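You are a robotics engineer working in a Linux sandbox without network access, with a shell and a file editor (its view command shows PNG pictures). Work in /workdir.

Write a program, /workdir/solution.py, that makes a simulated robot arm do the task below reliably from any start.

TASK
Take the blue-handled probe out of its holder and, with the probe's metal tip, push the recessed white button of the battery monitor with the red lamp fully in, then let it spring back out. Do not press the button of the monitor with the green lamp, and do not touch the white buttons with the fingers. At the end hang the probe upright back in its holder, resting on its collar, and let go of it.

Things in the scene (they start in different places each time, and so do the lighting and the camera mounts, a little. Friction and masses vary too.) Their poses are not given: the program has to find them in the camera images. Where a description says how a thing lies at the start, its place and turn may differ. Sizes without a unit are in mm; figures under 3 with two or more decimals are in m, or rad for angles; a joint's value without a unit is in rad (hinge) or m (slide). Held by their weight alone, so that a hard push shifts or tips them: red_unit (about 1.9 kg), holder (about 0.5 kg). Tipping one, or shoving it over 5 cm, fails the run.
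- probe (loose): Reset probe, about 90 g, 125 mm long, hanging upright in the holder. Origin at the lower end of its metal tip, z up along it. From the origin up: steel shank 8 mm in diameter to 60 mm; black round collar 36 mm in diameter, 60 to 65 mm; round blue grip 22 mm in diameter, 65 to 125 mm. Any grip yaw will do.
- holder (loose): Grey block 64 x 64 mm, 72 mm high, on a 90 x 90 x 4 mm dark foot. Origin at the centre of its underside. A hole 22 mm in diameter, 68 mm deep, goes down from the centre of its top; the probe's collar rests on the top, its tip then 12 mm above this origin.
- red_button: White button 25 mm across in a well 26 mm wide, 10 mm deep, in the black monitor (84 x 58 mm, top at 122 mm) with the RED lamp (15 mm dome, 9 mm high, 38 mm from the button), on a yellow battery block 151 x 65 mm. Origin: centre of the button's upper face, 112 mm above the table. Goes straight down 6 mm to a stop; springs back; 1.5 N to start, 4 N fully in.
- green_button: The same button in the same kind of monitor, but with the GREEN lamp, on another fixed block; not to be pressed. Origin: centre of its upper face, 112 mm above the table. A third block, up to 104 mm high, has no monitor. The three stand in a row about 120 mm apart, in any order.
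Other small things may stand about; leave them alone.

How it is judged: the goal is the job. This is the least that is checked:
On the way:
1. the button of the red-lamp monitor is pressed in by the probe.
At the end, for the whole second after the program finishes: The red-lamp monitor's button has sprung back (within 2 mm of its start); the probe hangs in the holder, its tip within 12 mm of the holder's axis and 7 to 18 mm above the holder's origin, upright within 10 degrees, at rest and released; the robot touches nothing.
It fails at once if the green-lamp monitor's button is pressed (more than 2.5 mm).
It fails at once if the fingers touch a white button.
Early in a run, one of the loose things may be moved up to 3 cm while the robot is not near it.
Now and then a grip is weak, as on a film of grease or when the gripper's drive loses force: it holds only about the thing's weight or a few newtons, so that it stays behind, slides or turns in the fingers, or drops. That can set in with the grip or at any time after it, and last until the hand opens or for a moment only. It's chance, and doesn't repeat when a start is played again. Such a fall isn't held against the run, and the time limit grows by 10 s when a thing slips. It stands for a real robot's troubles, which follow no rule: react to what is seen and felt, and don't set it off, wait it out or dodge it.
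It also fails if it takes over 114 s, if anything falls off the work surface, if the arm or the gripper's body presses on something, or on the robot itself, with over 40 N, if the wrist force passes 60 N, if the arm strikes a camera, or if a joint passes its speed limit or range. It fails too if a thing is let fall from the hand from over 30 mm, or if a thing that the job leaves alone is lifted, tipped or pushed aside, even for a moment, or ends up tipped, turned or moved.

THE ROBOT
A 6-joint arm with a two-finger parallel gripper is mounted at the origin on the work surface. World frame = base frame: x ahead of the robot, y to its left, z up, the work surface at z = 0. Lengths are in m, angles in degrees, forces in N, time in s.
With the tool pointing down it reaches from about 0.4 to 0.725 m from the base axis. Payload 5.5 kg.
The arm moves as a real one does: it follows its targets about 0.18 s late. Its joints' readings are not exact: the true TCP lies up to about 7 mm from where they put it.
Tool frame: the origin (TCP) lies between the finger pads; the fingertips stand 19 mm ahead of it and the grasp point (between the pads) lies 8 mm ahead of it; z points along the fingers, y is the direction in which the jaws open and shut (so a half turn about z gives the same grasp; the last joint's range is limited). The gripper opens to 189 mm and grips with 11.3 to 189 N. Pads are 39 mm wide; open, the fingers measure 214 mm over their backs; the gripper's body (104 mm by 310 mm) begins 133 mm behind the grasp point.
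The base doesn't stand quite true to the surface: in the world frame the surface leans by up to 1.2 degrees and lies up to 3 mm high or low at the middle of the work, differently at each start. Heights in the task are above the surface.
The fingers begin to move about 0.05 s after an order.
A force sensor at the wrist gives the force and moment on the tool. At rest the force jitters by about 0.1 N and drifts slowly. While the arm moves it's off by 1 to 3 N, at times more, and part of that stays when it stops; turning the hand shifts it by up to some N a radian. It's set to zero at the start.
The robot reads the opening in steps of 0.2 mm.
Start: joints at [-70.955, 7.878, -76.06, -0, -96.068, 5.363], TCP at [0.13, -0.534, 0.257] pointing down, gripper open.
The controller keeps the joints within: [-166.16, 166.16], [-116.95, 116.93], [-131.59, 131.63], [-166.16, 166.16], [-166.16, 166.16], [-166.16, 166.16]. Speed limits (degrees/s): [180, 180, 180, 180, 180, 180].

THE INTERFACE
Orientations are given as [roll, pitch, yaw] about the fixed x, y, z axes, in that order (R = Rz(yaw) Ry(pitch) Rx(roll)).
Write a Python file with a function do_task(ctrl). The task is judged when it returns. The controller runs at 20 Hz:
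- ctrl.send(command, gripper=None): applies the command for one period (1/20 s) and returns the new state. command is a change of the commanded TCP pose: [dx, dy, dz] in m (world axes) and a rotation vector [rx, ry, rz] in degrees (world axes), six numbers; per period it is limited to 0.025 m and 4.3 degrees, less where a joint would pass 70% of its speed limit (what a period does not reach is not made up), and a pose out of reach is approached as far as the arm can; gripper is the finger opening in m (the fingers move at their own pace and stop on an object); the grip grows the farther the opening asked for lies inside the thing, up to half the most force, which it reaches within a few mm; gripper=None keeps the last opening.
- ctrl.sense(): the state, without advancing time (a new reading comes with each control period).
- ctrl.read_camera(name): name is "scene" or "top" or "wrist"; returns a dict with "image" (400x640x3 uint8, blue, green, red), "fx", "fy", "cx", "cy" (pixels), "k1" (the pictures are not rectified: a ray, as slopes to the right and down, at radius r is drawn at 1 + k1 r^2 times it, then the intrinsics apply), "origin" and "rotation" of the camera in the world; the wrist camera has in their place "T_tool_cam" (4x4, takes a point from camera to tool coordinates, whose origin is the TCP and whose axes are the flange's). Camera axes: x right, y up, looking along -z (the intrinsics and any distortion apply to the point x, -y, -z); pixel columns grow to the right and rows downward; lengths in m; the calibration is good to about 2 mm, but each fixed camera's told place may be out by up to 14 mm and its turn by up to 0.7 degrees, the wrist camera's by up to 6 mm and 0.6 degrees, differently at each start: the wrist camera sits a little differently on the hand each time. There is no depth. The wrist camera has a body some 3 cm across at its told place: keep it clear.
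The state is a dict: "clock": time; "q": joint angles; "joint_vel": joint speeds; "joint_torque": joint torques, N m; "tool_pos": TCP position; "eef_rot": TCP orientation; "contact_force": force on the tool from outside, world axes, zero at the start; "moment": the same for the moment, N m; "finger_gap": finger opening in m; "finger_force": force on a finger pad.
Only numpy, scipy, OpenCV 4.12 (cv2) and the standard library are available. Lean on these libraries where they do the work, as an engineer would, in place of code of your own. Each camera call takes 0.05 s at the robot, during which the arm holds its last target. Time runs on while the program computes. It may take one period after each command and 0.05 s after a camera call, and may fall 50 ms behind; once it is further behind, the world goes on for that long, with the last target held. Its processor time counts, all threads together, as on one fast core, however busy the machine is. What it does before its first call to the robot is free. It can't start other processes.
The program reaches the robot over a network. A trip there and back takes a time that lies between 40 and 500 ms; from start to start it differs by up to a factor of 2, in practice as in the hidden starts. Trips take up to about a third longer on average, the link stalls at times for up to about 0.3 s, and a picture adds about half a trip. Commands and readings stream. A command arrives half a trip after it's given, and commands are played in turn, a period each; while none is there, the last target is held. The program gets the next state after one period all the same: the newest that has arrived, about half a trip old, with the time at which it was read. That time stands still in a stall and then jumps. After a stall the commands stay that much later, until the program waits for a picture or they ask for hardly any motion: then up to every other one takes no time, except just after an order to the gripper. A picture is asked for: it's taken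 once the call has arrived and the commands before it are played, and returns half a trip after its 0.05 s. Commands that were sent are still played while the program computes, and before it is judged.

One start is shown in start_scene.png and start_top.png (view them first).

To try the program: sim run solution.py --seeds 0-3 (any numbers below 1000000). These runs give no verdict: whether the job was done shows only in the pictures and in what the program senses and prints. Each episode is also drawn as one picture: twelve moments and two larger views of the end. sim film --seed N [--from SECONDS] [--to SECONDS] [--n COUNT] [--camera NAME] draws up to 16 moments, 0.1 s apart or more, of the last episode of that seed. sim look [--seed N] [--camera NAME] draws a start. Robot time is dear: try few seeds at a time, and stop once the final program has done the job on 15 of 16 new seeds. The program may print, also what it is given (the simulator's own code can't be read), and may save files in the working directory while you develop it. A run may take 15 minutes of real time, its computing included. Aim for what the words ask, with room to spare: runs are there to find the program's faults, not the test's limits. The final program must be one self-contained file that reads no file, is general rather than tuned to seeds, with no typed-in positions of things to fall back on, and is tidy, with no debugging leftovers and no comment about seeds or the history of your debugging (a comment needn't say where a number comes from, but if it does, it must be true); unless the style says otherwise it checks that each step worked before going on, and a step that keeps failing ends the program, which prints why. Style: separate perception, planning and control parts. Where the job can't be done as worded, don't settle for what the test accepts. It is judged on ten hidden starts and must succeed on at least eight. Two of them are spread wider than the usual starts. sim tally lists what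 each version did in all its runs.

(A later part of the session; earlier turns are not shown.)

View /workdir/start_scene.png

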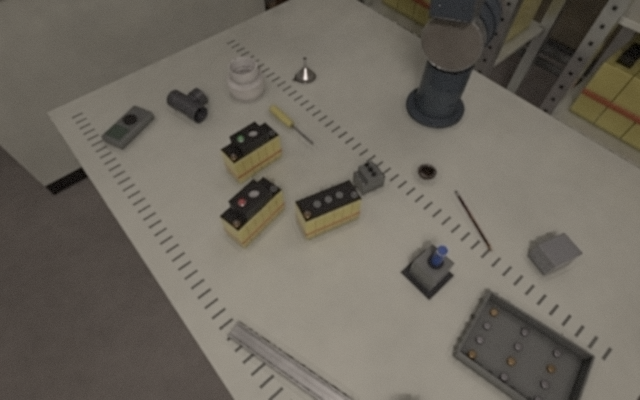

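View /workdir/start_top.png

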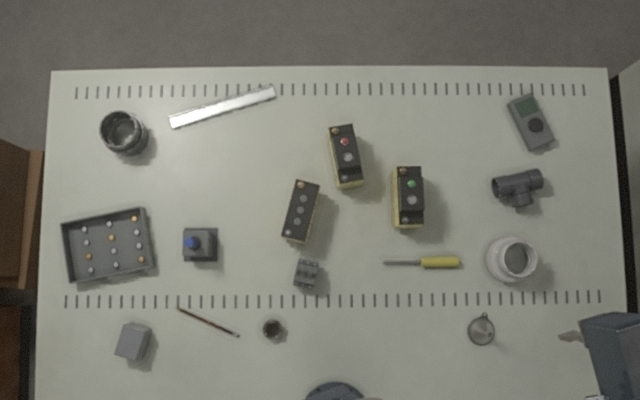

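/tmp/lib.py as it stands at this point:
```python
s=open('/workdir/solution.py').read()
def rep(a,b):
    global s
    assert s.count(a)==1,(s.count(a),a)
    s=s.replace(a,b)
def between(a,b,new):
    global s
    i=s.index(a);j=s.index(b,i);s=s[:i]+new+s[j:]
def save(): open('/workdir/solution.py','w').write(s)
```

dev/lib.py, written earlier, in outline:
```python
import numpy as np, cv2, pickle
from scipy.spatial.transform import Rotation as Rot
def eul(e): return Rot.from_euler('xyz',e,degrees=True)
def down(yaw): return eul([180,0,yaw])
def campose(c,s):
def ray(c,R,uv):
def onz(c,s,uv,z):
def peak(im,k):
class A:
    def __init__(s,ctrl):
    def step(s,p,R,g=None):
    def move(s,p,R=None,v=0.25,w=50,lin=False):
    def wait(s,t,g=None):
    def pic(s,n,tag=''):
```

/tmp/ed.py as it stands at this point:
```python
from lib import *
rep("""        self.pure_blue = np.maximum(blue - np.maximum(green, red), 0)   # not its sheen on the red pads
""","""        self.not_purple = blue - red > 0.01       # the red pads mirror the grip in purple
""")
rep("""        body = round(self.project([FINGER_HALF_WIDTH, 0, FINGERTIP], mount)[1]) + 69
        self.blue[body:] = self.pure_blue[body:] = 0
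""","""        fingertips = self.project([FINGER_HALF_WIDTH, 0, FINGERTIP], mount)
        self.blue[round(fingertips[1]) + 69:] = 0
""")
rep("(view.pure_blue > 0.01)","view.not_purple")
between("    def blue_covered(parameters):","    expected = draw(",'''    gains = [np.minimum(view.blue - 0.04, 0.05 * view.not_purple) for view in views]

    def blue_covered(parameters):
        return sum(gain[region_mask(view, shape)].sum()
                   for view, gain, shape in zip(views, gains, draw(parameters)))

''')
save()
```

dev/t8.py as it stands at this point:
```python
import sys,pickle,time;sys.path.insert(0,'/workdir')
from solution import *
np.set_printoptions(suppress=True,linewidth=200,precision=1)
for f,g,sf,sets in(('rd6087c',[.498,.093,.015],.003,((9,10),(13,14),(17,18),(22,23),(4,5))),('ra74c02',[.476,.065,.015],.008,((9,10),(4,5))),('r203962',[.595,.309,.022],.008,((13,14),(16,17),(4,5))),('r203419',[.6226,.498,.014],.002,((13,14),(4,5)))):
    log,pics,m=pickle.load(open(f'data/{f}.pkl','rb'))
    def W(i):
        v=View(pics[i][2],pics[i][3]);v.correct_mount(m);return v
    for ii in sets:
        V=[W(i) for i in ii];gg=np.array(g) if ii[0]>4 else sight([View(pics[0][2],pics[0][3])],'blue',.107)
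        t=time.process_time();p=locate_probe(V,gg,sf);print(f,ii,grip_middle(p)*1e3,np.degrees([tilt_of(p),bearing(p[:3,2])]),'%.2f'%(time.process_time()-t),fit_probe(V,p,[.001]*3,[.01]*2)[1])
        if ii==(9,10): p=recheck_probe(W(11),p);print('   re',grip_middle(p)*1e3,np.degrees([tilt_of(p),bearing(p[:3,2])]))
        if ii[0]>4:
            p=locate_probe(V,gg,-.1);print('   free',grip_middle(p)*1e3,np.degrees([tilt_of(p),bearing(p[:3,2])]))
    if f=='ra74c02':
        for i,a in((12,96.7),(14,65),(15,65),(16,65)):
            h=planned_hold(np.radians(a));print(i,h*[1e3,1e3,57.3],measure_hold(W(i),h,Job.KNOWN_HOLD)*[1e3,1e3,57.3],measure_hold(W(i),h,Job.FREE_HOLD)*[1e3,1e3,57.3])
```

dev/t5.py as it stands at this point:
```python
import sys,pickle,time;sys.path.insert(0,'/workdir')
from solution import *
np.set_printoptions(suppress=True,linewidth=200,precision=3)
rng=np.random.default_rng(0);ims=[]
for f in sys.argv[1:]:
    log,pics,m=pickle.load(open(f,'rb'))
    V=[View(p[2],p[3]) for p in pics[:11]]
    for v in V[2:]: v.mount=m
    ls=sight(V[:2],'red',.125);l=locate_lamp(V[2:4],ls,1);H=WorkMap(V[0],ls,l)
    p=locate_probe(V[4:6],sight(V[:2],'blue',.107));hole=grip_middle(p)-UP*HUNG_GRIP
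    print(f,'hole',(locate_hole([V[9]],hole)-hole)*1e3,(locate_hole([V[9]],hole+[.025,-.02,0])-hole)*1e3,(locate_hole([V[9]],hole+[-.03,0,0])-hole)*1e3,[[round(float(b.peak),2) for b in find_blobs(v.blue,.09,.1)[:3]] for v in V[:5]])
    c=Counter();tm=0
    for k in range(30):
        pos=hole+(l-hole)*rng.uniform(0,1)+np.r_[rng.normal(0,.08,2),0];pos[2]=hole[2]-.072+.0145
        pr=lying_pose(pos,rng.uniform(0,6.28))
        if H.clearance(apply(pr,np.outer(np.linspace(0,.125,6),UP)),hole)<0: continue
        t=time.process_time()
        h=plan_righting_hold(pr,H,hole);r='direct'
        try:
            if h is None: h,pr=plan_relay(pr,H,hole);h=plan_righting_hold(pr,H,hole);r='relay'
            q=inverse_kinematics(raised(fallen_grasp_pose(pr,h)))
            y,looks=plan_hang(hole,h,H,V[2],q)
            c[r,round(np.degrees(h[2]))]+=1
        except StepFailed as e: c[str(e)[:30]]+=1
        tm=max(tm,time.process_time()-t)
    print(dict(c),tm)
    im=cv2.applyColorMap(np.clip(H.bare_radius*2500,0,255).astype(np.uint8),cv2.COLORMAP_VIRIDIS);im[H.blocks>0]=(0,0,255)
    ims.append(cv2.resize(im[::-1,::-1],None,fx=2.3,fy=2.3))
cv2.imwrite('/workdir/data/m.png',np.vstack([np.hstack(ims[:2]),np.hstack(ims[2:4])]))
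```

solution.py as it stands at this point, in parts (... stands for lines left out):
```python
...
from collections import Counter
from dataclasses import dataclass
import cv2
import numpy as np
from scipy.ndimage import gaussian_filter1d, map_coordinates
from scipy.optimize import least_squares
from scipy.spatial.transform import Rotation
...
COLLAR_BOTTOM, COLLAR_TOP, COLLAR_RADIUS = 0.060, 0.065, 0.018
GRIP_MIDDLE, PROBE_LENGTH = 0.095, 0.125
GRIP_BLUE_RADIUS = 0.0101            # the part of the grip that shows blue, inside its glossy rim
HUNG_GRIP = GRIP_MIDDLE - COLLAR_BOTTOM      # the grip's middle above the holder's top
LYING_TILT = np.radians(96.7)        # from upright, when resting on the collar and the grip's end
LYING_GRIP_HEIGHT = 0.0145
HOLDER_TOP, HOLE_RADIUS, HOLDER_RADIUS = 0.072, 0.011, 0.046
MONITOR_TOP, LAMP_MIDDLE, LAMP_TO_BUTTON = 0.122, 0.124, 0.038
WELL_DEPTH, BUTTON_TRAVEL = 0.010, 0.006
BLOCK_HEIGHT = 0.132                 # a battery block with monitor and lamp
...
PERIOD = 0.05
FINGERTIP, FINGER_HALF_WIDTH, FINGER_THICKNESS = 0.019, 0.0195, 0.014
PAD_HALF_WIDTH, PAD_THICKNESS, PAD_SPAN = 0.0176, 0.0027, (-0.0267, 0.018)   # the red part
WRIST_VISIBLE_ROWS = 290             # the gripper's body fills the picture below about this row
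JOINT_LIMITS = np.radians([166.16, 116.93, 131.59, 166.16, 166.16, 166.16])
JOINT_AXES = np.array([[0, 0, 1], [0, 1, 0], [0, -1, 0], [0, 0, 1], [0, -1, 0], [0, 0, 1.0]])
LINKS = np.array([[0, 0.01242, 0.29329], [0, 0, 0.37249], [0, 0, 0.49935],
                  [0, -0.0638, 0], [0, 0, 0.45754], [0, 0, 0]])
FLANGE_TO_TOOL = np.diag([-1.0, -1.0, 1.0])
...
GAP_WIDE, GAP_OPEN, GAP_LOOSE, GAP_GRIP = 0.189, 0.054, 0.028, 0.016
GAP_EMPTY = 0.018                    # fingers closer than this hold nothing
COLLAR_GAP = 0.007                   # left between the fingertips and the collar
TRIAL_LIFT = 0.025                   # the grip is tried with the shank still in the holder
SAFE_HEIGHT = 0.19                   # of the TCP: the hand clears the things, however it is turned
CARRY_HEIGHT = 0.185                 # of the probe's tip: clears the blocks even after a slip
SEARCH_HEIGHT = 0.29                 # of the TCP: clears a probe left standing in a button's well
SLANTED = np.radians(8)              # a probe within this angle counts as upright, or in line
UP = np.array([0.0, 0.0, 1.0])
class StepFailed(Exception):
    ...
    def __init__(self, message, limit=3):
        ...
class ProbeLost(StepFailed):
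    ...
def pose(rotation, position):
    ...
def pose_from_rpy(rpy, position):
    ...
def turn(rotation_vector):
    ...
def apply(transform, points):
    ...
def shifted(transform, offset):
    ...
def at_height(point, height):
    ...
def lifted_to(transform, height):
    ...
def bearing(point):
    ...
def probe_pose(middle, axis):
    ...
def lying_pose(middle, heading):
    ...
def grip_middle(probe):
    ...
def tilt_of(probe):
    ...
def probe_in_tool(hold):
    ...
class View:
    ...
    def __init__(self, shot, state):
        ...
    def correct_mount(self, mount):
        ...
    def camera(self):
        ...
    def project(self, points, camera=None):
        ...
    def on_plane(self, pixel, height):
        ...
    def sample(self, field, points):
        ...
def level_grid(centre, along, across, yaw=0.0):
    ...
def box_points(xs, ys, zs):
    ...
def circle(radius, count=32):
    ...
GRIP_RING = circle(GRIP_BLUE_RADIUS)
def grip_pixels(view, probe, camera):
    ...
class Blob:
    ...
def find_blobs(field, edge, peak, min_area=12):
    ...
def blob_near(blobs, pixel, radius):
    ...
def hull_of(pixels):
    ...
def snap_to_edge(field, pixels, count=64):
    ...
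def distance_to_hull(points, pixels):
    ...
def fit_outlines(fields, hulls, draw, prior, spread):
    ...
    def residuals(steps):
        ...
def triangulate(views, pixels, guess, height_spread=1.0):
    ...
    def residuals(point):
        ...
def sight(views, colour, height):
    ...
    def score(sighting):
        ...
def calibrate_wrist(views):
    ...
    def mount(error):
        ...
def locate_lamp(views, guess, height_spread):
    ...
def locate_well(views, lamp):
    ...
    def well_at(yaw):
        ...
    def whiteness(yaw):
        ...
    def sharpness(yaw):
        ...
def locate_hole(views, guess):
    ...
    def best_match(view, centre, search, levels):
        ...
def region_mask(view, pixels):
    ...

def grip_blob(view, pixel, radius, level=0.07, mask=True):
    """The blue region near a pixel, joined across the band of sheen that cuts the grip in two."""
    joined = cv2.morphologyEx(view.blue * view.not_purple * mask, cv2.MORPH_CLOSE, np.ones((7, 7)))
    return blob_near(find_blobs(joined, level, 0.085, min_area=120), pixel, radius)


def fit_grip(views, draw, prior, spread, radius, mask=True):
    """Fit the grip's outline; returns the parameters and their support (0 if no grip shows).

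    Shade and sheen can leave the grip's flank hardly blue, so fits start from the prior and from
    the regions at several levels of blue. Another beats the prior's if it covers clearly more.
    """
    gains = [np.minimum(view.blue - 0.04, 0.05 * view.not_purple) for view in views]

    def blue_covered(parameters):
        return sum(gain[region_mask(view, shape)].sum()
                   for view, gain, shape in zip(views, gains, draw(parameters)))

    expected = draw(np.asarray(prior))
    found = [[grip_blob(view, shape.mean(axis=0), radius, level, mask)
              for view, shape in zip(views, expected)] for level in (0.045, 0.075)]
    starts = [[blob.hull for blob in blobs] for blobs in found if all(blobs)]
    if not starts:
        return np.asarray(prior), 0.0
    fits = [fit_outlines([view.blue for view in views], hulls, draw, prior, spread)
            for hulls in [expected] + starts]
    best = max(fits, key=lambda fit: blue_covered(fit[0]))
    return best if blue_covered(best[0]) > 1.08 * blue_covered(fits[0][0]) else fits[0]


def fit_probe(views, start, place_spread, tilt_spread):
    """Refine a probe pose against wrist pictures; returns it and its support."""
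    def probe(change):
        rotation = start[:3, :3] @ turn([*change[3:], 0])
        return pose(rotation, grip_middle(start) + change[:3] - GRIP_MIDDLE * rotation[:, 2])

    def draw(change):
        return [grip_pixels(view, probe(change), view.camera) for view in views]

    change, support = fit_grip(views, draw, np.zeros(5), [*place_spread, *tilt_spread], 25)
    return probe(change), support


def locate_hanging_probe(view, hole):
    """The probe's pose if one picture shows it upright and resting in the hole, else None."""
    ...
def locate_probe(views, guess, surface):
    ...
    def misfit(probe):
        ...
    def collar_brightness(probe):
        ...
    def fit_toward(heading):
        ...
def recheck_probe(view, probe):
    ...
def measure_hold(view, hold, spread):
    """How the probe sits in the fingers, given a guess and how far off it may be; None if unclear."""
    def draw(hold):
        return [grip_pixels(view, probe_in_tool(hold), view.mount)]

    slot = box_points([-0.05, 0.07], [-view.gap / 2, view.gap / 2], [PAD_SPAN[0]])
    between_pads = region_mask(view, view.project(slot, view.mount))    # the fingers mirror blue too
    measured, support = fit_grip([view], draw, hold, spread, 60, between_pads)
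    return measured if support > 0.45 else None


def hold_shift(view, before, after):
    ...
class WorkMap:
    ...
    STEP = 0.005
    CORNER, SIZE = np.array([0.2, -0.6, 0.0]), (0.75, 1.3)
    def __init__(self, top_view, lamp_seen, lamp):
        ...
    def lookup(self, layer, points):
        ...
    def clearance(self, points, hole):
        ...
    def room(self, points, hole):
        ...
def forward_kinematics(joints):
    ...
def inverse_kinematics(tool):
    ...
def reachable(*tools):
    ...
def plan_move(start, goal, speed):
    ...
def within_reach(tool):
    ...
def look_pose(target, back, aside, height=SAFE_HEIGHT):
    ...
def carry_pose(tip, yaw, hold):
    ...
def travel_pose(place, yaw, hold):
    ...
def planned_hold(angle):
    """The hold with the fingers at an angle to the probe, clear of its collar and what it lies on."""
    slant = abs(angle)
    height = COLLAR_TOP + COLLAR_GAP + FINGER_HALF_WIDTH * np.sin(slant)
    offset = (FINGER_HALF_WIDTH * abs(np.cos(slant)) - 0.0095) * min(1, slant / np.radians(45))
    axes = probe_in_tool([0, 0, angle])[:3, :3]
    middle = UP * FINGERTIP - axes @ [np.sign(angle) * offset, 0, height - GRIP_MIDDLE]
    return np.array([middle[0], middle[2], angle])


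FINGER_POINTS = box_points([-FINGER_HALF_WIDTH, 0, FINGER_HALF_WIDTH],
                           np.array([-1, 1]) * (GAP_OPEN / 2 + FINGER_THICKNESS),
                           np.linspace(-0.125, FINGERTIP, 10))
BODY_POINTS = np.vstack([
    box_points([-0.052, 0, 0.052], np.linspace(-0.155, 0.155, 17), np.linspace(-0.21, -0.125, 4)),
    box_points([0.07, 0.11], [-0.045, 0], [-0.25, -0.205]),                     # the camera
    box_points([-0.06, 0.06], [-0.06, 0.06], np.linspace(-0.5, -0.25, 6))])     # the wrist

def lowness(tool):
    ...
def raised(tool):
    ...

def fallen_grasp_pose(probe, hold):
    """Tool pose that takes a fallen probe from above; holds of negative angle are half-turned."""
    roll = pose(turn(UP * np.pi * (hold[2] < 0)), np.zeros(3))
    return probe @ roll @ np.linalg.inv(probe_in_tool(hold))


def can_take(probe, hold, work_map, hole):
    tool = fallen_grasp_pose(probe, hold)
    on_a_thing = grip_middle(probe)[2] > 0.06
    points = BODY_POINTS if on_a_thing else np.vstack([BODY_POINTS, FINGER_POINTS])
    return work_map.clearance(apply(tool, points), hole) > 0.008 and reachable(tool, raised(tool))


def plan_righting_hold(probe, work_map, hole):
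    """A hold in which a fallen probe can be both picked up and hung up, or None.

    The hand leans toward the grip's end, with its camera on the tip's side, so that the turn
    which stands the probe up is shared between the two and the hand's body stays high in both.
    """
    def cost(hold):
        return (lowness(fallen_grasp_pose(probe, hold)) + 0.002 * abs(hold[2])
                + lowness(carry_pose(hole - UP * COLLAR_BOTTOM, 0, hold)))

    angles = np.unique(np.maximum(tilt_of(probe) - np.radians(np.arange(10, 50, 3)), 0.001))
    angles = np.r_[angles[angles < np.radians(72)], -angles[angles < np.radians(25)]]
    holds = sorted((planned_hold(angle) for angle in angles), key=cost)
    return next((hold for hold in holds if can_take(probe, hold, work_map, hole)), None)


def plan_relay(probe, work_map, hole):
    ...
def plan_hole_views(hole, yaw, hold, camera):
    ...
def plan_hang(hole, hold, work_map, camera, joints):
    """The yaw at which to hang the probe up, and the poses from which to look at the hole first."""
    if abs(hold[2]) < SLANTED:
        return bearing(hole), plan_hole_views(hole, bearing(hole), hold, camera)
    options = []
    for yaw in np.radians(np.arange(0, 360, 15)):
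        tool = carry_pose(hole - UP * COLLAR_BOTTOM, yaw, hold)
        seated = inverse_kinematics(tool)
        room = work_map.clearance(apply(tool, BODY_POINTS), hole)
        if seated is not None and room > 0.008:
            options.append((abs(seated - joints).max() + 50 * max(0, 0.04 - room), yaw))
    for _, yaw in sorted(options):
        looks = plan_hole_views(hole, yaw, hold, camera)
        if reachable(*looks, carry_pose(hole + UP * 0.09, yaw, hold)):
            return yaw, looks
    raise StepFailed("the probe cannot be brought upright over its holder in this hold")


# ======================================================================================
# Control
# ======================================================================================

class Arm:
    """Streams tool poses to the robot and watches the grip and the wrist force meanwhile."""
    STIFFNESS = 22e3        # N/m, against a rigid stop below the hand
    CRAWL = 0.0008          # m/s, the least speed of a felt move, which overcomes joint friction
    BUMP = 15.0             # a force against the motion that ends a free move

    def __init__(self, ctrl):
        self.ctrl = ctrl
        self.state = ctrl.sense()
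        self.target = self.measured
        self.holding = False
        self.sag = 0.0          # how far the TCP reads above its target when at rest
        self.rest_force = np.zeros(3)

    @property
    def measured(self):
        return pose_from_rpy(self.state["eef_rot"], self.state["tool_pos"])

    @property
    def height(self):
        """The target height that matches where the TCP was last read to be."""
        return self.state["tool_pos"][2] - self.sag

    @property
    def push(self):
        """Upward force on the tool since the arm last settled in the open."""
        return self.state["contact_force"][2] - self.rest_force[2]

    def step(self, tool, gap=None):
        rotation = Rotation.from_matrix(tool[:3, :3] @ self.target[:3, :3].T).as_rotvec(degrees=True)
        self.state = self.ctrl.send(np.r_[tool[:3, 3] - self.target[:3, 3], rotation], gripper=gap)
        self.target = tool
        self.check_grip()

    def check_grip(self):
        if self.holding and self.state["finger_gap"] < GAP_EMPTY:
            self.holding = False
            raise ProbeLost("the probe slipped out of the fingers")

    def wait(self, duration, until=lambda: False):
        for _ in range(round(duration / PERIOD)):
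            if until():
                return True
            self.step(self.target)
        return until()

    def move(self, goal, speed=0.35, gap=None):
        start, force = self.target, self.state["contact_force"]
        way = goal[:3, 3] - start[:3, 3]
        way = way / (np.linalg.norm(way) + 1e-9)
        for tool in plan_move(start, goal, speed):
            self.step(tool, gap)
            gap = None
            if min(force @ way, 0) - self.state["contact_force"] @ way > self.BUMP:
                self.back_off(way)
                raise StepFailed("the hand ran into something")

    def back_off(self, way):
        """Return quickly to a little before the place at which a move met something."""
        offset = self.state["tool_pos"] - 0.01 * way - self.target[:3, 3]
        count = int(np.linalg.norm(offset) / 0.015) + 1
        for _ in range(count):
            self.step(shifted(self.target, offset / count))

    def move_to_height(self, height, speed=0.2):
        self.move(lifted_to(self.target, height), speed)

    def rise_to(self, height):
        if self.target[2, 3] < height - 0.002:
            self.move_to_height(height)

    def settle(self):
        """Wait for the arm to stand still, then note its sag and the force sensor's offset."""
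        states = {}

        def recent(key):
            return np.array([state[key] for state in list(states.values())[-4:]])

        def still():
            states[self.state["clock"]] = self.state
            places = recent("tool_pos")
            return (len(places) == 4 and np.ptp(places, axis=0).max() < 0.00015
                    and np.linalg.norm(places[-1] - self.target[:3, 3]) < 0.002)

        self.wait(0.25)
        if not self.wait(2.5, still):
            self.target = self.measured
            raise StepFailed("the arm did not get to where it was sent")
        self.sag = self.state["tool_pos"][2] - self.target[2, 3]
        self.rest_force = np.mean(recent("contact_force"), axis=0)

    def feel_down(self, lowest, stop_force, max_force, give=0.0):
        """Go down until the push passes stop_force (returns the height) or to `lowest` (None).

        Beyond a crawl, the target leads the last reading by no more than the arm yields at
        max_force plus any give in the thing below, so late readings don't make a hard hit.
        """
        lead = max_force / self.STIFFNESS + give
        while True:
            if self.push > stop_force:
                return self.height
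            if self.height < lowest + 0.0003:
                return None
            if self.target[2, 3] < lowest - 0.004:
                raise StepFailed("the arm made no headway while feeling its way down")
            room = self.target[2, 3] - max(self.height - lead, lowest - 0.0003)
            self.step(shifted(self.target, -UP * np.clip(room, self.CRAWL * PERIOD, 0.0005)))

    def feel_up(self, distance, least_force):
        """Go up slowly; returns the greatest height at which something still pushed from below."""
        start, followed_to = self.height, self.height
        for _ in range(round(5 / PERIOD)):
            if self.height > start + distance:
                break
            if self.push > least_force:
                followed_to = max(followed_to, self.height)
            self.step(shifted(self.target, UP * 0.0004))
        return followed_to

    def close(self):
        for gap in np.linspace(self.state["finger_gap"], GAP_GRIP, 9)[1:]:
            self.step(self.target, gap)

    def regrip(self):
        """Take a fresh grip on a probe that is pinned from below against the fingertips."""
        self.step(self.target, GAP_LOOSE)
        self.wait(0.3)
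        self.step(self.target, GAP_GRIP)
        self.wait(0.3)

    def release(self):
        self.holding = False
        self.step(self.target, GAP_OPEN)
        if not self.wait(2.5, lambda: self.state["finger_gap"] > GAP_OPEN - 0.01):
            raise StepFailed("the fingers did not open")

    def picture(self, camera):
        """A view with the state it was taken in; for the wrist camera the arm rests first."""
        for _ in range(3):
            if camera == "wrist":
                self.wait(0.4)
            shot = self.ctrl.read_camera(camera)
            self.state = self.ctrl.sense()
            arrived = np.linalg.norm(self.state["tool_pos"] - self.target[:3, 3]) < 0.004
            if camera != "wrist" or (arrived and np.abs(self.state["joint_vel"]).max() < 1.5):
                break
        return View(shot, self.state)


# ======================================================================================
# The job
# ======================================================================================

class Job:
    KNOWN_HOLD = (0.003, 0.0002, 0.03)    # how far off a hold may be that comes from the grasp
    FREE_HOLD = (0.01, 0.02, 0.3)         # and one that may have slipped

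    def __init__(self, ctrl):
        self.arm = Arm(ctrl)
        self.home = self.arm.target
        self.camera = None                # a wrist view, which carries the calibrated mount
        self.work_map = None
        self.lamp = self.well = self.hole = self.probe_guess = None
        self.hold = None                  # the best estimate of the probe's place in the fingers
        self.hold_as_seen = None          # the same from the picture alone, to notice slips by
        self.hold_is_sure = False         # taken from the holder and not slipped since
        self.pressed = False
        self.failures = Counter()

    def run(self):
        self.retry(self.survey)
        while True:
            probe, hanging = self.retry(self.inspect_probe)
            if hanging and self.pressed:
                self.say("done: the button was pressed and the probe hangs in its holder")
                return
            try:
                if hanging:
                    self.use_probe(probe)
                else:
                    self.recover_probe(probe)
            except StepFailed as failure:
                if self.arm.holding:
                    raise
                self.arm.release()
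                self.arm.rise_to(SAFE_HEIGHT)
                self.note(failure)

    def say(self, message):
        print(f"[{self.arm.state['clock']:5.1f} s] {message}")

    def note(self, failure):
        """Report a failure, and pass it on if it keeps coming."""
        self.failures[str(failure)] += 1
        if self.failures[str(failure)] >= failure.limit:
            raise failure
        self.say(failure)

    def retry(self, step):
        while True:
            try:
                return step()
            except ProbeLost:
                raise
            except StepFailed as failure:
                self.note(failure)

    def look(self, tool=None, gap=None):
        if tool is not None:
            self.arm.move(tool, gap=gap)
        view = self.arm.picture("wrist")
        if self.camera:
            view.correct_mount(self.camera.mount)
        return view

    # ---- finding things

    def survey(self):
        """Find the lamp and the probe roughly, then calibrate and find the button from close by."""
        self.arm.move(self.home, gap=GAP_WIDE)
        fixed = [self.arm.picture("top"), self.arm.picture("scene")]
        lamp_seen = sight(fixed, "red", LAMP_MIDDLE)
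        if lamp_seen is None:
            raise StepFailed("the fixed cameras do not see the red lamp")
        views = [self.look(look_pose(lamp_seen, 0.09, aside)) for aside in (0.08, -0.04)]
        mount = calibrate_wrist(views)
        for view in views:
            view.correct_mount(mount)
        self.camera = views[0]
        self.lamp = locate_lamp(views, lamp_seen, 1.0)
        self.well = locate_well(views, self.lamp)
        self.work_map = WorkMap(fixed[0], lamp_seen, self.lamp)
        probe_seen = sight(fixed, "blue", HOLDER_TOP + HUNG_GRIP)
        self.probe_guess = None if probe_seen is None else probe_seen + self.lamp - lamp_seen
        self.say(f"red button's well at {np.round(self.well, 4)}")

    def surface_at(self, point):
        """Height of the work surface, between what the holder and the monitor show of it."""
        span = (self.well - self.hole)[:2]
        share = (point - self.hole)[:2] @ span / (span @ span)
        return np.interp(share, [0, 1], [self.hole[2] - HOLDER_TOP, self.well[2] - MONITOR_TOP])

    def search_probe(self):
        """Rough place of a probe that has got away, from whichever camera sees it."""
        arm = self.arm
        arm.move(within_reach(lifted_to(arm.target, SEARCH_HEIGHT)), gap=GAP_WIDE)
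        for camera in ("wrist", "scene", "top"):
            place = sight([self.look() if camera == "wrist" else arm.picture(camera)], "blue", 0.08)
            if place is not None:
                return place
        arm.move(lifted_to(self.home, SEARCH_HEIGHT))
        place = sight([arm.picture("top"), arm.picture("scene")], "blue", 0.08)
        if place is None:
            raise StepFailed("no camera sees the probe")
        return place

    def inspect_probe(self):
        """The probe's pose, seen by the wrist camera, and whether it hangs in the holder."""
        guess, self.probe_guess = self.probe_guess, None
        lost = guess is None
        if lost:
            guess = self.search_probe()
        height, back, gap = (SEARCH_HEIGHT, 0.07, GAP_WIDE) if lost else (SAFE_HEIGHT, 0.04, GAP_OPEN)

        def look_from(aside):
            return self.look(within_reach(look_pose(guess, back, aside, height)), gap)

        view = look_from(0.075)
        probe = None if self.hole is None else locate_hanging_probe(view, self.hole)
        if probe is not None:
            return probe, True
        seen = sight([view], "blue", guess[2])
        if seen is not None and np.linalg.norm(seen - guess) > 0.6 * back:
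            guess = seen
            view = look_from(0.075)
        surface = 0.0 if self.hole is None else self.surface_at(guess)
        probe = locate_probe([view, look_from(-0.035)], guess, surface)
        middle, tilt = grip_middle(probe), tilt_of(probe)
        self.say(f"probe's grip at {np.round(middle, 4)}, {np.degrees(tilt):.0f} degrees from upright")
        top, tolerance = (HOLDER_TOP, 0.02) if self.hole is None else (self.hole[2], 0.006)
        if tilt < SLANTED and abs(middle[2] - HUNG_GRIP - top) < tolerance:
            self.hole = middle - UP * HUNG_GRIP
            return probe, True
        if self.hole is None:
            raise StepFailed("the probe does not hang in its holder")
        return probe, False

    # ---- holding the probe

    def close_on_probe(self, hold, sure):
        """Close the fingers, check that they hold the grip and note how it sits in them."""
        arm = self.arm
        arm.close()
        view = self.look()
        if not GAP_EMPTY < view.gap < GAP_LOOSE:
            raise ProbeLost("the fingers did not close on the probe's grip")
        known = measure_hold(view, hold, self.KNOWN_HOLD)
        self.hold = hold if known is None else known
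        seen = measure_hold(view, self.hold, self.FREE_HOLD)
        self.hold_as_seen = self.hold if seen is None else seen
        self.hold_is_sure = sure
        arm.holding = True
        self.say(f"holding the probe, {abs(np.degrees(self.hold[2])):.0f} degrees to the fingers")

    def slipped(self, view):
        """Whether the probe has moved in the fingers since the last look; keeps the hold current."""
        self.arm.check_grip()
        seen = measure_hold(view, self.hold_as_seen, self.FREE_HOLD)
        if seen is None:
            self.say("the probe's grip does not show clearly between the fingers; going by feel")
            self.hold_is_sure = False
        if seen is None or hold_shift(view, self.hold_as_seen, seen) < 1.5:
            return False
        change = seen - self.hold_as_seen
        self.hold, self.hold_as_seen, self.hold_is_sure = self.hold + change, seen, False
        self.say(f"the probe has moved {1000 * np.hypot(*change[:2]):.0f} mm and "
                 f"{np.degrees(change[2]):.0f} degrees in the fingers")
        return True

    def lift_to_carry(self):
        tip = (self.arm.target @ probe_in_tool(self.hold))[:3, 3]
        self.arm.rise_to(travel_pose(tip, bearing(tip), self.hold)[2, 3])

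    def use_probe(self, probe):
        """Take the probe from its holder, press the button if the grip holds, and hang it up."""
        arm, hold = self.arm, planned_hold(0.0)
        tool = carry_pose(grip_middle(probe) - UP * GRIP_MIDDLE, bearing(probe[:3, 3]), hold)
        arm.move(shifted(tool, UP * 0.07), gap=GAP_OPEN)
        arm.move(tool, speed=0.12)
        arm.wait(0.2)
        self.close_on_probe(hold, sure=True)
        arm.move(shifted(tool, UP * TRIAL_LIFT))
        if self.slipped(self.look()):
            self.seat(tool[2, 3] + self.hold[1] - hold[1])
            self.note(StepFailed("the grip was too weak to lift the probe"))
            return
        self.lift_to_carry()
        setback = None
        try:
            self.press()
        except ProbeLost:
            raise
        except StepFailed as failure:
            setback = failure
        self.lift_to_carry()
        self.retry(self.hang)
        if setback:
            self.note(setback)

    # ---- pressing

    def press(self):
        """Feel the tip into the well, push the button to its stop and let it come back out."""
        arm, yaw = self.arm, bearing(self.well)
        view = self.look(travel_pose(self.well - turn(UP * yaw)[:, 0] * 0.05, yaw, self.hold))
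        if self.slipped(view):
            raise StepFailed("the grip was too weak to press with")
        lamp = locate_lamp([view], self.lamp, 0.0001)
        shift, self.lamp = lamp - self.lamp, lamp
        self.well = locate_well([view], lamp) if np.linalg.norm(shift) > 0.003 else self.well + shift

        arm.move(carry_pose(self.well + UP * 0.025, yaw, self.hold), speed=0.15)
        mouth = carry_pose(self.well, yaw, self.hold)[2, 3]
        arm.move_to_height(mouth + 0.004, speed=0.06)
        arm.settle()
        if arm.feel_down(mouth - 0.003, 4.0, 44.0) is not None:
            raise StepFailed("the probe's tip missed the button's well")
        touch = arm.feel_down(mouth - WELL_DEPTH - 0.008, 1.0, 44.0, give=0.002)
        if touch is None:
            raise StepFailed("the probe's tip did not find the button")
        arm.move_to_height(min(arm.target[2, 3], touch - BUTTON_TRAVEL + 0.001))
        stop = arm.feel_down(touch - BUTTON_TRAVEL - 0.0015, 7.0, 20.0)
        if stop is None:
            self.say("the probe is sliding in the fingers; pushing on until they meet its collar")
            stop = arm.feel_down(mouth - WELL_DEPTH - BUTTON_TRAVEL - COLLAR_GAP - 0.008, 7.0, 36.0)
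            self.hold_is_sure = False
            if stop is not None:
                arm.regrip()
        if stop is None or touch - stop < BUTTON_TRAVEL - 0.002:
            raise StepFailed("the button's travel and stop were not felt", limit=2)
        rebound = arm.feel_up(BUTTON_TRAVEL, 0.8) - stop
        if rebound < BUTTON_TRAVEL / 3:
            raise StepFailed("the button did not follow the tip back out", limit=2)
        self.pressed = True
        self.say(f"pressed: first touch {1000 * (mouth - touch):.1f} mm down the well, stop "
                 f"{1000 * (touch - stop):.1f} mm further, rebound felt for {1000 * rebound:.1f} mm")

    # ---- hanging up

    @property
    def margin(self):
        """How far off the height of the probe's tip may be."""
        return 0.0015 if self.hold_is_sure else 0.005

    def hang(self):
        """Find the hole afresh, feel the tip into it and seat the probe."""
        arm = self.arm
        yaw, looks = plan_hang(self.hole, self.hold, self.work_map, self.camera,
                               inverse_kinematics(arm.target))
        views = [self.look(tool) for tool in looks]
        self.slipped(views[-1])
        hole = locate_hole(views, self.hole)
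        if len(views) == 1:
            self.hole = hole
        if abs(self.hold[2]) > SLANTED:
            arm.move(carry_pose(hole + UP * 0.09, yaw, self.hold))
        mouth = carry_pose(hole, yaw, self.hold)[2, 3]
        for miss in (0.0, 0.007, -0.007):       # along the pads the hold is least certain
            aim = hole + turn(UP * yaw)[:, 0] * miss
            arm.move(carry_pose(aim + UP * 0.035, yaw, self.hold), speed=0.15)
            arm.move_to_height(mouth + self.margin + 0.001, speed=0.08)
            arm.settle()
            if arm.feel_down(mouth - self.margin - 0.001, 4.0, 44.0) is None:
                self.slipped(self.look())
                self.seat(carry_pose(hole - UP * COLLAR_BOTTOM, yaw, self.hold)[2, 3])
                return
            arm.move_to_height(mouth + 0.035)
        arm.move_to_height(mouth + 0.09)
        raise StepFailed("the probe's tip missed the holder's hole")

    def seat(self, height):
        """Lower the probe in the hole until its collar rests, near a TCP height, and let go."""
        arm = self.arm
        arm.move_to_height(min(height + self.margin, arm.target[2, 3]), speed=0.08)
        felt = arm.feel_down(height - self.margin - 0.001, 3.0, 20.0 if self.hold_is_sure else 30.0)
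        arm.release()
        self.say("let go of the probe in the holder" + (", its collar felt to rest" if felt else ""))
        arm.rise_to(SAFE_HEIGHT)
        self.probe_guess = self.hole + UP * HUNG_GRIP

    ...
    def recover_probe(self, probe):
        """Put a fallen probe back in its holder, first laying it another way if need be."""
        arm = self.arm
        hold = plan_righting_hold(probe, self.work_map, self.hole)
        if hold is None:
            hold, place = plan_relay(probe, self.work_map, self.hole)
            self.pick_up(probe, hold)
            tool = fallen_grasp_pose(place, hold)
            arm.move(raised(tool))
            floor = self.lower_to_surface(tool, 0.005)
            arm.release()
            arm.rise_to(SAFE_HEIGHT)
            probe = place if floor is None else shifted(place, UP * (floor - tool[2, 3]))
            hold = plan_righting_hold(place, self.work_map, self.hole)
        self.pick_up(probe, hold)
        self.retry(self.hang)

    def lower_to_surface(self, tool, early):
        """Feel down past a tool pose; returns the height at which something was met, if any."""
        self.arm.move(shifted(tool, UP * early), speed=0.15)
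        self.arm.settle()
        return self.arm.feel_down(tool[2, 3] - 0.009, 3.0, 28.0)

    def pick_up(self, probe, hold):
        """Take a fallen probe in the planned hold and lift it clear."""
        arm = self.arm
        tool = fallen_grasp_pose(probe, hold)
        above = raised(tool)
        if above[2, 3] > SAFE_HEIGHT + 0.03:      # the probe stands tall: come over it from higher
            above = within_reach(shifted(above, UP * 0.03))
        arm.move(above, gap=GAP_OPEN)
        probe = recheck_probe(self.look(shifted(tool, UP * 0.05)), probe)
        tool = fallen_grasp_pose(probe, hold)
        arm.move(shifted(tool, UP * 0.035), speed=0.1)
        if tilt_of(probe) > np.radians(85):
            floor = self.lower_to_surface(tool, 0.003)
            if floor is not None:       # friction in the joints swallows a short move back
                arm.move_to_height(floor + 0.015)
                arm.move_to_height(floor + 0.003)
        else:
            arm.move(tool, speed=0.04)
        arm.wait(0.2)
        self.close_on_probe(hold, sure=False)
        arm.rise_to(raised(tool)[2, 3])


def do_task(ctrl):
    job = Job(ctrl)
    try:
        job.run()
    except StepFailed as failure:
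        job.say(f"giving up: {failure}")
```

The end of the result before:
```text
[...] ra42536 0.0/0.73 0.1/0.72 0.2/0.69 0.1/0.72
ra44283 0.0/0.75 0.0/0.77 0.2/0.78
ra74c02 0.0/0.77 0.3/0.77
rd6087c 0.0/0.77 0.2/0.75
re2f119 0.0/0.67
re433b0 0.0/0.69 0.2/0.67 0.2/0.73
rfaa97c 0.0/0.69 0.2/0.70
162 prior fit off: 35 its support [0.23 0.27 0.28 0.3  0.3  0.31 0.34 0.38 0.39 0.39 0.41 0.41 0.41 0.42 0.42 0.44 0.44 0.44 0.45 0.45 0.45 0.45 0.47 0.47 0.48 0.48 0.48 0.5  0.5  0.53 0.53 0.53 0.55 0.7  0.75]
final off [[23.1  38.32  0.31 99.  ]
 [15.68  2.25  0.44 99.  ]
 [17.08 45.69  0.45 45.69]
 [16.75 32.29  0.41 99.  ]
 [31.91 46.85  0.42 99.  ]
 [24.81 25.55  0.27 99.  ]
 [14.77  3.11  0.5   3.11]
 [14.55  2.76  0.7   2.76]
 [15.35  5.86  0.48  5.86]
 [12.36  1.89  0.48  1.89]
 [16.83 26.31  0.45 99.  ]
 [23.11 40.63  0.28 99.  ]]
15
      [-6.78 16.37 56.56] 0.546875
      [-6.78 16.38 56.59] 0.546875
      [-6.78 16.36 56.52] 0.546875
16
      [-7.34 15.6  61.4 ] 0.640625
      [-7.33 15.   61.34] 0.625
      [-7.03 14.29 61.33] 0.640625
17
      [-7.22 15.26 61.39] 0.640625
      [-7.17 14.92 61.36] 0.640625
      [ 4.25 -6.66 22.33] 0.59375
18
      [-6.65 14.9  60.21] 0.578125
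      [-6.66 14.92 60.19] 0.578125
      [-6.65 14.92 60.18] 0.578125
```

```bash
cd /workdir && cat > /tmp/ed.py <<'E'
from lib import *
between("def fit_grip(","def fit_probe(",'''def fit_grip(views, draw, prior, spread, radius, convincing, mask=True):
    """Fit the grip's outline; returns the parameters and their support (0 if no grip shows).

    Shade and sheen can leave the grip's flank hardly blue, so the fit starts from the prior.
    Short of a convincing support, a fit that starts from the blue regions and covers clearly
    more of them takes its place.
    """
    gains = [np.minimum(view.blue - 0.04, 0.05 * view.not_purple) for view in views]

    def blue_covered(fit):
        return sum(gain[region_mask(view, shape)].sum()
                   for view, gain, shape in zip(views, gains, draw(fit[0])))

    def fit_from(hulls):
        return fit_outlines([view.blue for view in views], hulls, draw, prior, spread)

    expected = draw(np.asarray(prior))
    found = [[grip_blob(view, shape.mean(axis=0), radius, level, mask)
              for view, shape in zip(views, expected)] for level in (0.045, 0.075)]
    starts = [[blob.hull for blob in blobs] for blobs in found if all(blobs)]
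    if not starts:
        return np.asarray(prior), 0.0
    first = fit_from(expected)
    if first[1] > convincing:
        return first
    other = max((fit_from(hulls) for hulls in starts), key=blue_covered)
    return other if blue_covered(other) > 1.08 * blue_covered(first) else first


''')
rep("[*place_spread, *tilt_spread], 25)","[*place_spread, *tilt_spread], 25, 0.92)")
rep("""fit_grip([view], draw, hold, spread, 60, between_pads)
    return measured if support > 0.45 else None""","""fit_grip([view], draw, hold, spread, 60, 0.62, between_pads)
    return measured if support > 0.48 else None""")

# fingers near things
rep("""                           np.array([-1, 1]) * (GAP_OPEN / 2 + FINGER_THICKNESS),
""","""                           np.outer([-1, 1], [GAP_OPEN / 2, GAP_OPEN / 2 + FINGER_THICKNESS]).ravel(),
""")
between("def can_take(","def plan_righting_hold(",'''def finger_dip(tool, work_map, hole):
    """How far the open fingers reach into the space that the map gives to the blocks and holder."""
    return max(0.0, 0.008 - work_map.clearance(apply(tool, FINGER_POINTS), hole))


def can_take(probe, hold, work_map, hole):
    tool = fallen_grasp_pose(probe, hold)
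    allowed_dip = 0.05 if grip_middle(probe)[2] > 0.06 else 0.0     # it lies on or against a thing
    return (finger_dip(tool, work_map, hole) <= allowed_dip and reachable(tool, raised(tool))
            and work_map.clearance(apply(tool, BODY_POINTS), hole) > 0.008)


''')
rep("""        return (lowness(fallen_grasp_pose(probe, hold)) + 0.002 * abs(hold[2])
""","""        tool = fallen_grasp_pose(probe, hold)
        return (lowness(tool) + 2 * finger_dip(tool, work_map, hole) + 0.002 * abs(hold[2])
""")
between("    def lower_to_surface(","def do_task(",'''    def lower_by_feel(self, tool, above, below):
        """Feel down from above a tool pose to below it; returns the height of any contact."""
        self.arm.move(shifted(tool, UP * above), speed=0.15)
        self.arm.settle()
        return self.arm.feel_down(tool[2, 3] - below, 3.0, 28.0)

    def pick_up(self, probe, hold):
        """Take a fallen probe in the planned hold and lift it clear."""
        arm = self.arm
        tool = fallen_grasp_pose(probe, hold)
        dip = finger_dip(tool, self.work_map, self.hole)
        above = raised(tool)
        if above[2, 3] > SAFE_HEIGHT + 0.03:      # the probe stands tall: come over it from higher
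            above = within_reach(shifted(above, UP * 0.03))
        arm.move(above, gap=GAP_OPEN)
        probe = recheck_probe(self.look(shifted(tool, UP * 0.05)), probe)
        tool = fallen_grasp_pose(probe, hold)
        arm.move(shifted(tool, UP * max(0.035, dip)), speed=0.1)
        flat = tilt_of(probe) > np.radians(85)
        if flat or dip:
            floor = self.lower_by_feel(tool, max(0.003, dip), 0.009 if flat else 0.0)
            if floor is not None:
                if floor > tool[2, 3] + 0.007:
                    raise StepFailed("the fingers are blocked on their way down to the probe")
                arm.move_to_height(floor + 0.015)     # friction in the joints swallows a short move
                arm.move_to_height(floor + 0.003)
        else:
            arm.move(tool, speed=0.04)
        arm.wait(0.2)
        self.close_on_probe(hold, self.SLIPPED)
        arm.rise_to(raised(tool)[2, 3])


''')
rep("self.lower_to_surface(tool, 0.005)","self.lower_by_feel(tool, 0.005, 0.009)")

# doubt about the tip's height
rep("""    FREE_HOLD = (0.01, 0.02, 0.3)         # and one that may have slipped
""","""    FREE_HOLD = (0.01, 0.02, 0.3)         # and one that may have slipped
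    SLANTED_HOLD = (0.01, 0.02, 0.04)     # seen from the side, the grip's angle hardly shows
    SURE, SLIPPED, UNSEEN = 0.0015, 0.005, 0.03       # how far off the tip's height may be
""")
rep("""        self.hold_is_sure = False         # taken from the holder and not slipped since
""","""        self.doubt = self.SURE
""")
between("    def close_on_probe(","    def lift_to_carry(",'''    def see_hold(self, view, hold):
        slanted = abs(hold[2]) > np.radians(40)
        return measure_hold(view, hold, self.SLANTED_HOLD if slanted else self.FREE_HOLD)

    def close_on_probe(self, hold, doubt):
        """Close the fingers, check that they hold the grip and note how it sits in them."""
        arm = self.arm
        arm.close()
        view = self.look()
        if not GAP_EMPTY < view.gap < GAP_LOOSE:
            raise ProbeLost("the fingers did not close on the probe's grip")
        known = measure_hold(view, hold, self.KNOWN_HOLD)
        self.hold = hold if known is None else known
        seen = self.see_hold(view, self.hold)
        self.hold_as_seen = self.hold if seen is None else seen
        self.doubt = doubt
        arm.holding = True
        self.say(f"holding the probe, {abs(np.degrees(self.hold[2])):.0f} degrees to the fingers")

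    def slipped(self, view):
        """Whether the probe has moved in the fingers since the last look; keeps the hold current."""
        self.arm.check_grip()
        seen = self.see_hold(view, self.hold_as_seen)
        if seen is None:
            self.say("the probe's grip does not show clearly between the fingers; going by feel")
            self.doubt = self.UNSEEN
            return False
        if hold_shift(view, self.hold_as_seen, seen) < 1.5:
            self.doubt = min(self.doubt, self.SLIPPED)
            return False
        change = seen - self.hold_as_seen
        self.hold, self.hold_as_seen, self.doubt = self.hold + change, seen, self.SLIPPED
        self.say(f"the probe has moved {1000 * np.hypot(*change[:2]):.0f} mm and "
                 f"{np.degrees(change[2]):.0f} degrees in the fingers")
        return True

''')
rep("self.close_on_probe(hold, sure=True)","self.close_on_probe(hold, self.SURE)")
rep("""        arm.move(carry_pose(self.well + UP * 0.025, yaw, self.hold), speed=0.15)
""","""        arm.move(carry_pose(self.well + UP * (0.023 + self.doubt), yaw, self.hold), speed=0.15)
""")
rep("arm.move_to_height(mouth + 0.004, speed=0.06)","arm.move_to_height(mouth + self.doubt + 0.0025, speed=0.06)")
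rep("""            self.hold_is_sure = False
            if stop""","""            self.doubt = max(self.doubt, self.SLIPPED)
            if stop""")
between("    @property\n    def margin(","    def hang(",'')
rep("arm.move_to_height(mouth + self.margin + 0.001, speed=0.08)","arm.move_to_height(mouth + self.doubt + 0.001, speed=0.08)")
rep("arm.feel_down(mouth - self.margin - 0.001, 4.0, 44.0)","arm.feel_down(mouth - min(self.doubt, COLLAR_GAP) - 0.001, 4.0, 44.0)")
rep("min(height + self.margin, arm","min(height + self.doubt, arm")
rep("""        felt = arm.feel_down(height - self.margin - 0.001, 3.0, 20.0 if self.hold_is_sure else 30.0)
""","""        felt = arm.feel_down(height - min(self.doubt, COLLAR_GAP) - 0.001, 3.0,
                             20.0 if self.doubt == self.SURE else 30.0)
""")
save()
E
cd /tmp && python3 ed.py && cd /workdir && grep -n "hold_is_sure\|margin\|lower_to" solution.py; python3 dev/t14.py | tail -22; python3 dev/t8.py; sed -i 's/sight(V\[:2\],.blue.,.107));hole/sight(V[:2],"blue",.107),0);hole/; s/for v in V\[2:\]: v.mount=m/for v in V[2:]: v.correct_mount(m)/' dev/t5.py; python3 dev/t5.py data/ra42536.pkl data/r7654b7.pkl data/r7bc30f.pkl data/r568a15.pkl
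```

```text
r9d3c1c 0.0/0.77 0.1/0.77
ra42536 0.0/0.73 0.1/0.72 0.2/0.69 0.1/0.72
ra44283 0.0/0.75 0.0/0.77 0.2/0.78
ra74c02 0.0/0.77 0.3/0.77
rd6087c 0.0/0.77 0.2/0.75
re2f119 0.0/0.67
re433b0 0.0/0.69 0.2/0.67 0.2/0.73
rfaa97c 0.0/0.69 0.2/0.70
162 prior fit off: 35 its support [0.23 0.27 0.28 0.3  0.3  0.31 0.34 0.38 0.39 0.39 0.41 0.41 0.41 0.42 0.42 0.44 0.44 0.44 0.45 0.45 0.45 0.45 0.47 0.47 0.48 0.48 0.48 0.5  0.5  0.53 0.53 0.53 0.55 0.7  0.75]
final off [[23.1  38.32  0.31 99.  ]
 [15.68  2.25  0.44 99.  ]
 [17.08 45.69  0.45 99.  ]
 [16.75 32.29  0.41 99.  ]
 [31.91 46.85  0.42 99.  ]
 [24.81 25.55  0.27 99.  ]
 [14.77  3.11  0.5   3.11]
 [20.05 27.52  0.75 27.52]
 [14.55  2.76  0.7   2.76]
 [15.35  5.86  0.48  5.86]
 [12.36  1.89  0.48  1.89]
 [16.83 26.31  0.45 99.  ]
 [23.11 40.63  0.28 99.  ]]
rd6087c (9, 10) [498.4  94.5  17. ] [ 96.7 -72.5] 1.19 0.984375
   re [498.4  95.1  16.9] [ 96.7 -71.9]
   free [497.8  93.9  11.2] [ 95.4 -72.5]
rd6087c (13, 14) [498.1  94.2  16.9] [ 96.7 -72.6] 0.82 0.984375
   free [497.5  93.2   9.2] [ 93.4 -72.1]
rd6087c (17, 18) [498.2  94.2  16.9] [ 96.7 -72.8] 1.01 0.984375
   free [497.6  93.6  10.4] [ 94.5 -72.6]
rd6087c (22, 23) [497.   94.1  16.9] [ 96.7 -72.3] 1.15 0.984375
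   free [496.2  93.6   9.3] [ 95.3 -72. ]
rd6087c (4, 5) [532.4 235.6 110. ] [   1.5 -164.9] 0.31 0.96875
ra74c02 (9, 10) [477.5  65.9  21.9] [ 96.7 -93. ] 1.55 0.953125
   re [476.8  68.2  21.4] [ 96.7 -91.5]
   free [476.2  65.9  11.5] [ 98.8 -92. ]
ra74c02 (4, 5) [477.9 257.7 115.1] [   0.5 -102.5] 0.27 0.9375
12 [-4.5 12.2 96.7] [ 1.1 12.2 97.4] [ 2.  10.8 98.4]
14 [-4.3 15.6 65. ] [-4.7 15.6 64.4] [-5.8 18.  63.1]
15 [-4.3 15.6 65. ] [-3.4 15.6 64.8] [-3.3 14.7 63.3]
16 [-4.3 15.6 65. ] [-3.2 15.6 64.7] [-2.8 13.2 63.2]
r203962 (13, 14) [595.4 308.8  22.4] [96.7 23.7] 1.20 1.0
   free [595.5 308.8  22.1] [92.8 23.8]
r203962 (16, 17) [595.  308.9  22.8] [96.7 23.4] 0.49 1.0
   free [595.1 309.   23.4] [92.2 23.8]
r203962 (4, 5) [442.4 235.  115.6] [  0.6 -83.7] 0.22 0.9375
r203419 (13, 14) [623.1 498.5  15.8] [96.7 65.1] 0.83 1.0
   free [622.6 498.1  11.4] [95.9 65.2]
r203419 (4, 5) [553.4 337.3 109. ] [ 0.7 45.9] 0.23 0.96875
data/ra42536.pkl hole [-0.5  2.   0. ] [-0.5  2.   0. ] [-0.5  2.   0. ] [[0.33], [0.3], [0.2, 0.33], [0.2, 0.35], [0.39]]
{'the fallen probe lies where th': 5, ('relay', 63): 3, ('direct', 63): 1, ('direct', 69): 2} 0.41772685400000054
data/r7654b7.pkl hole [-0.   0.5  0. ] [0.  0.5 0. ] [0.  0.5 0. ] [[0.29], [0.27], [], [], [0.35]]
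{'the fallen probe lies where th': 5, ('relay', 63): 8} 0.4252943560000002
data/r7bc30f.pkl hole [-4.  -0.5  0. ] [-4.  -0.5  0. ] [-4.  -0.5  0. ] [[0.35], [0.27], [], [], [0.27]]
{'the fallen probe lies where th': 5, ('relay', 63): 5, ('direct', 63): 3, ('direct', 66): 1} 0.27709236400000137
data/r568a15.pkl hole [-1.5  1.   0. ] [-1.5  1.   0. ] [-1.5  1.   0. ] [[0.35], [0.32], [0.31], [0.24], [0.39]]
{('relay', 66): 7, ('direct', 72): 2, ('direct', 60): 3, ('direct', 69): 1, ('direct', 63): 2, 'the fallen probe lies where th': 1, ('direct', 66): 1} 0.42603451999999997
```

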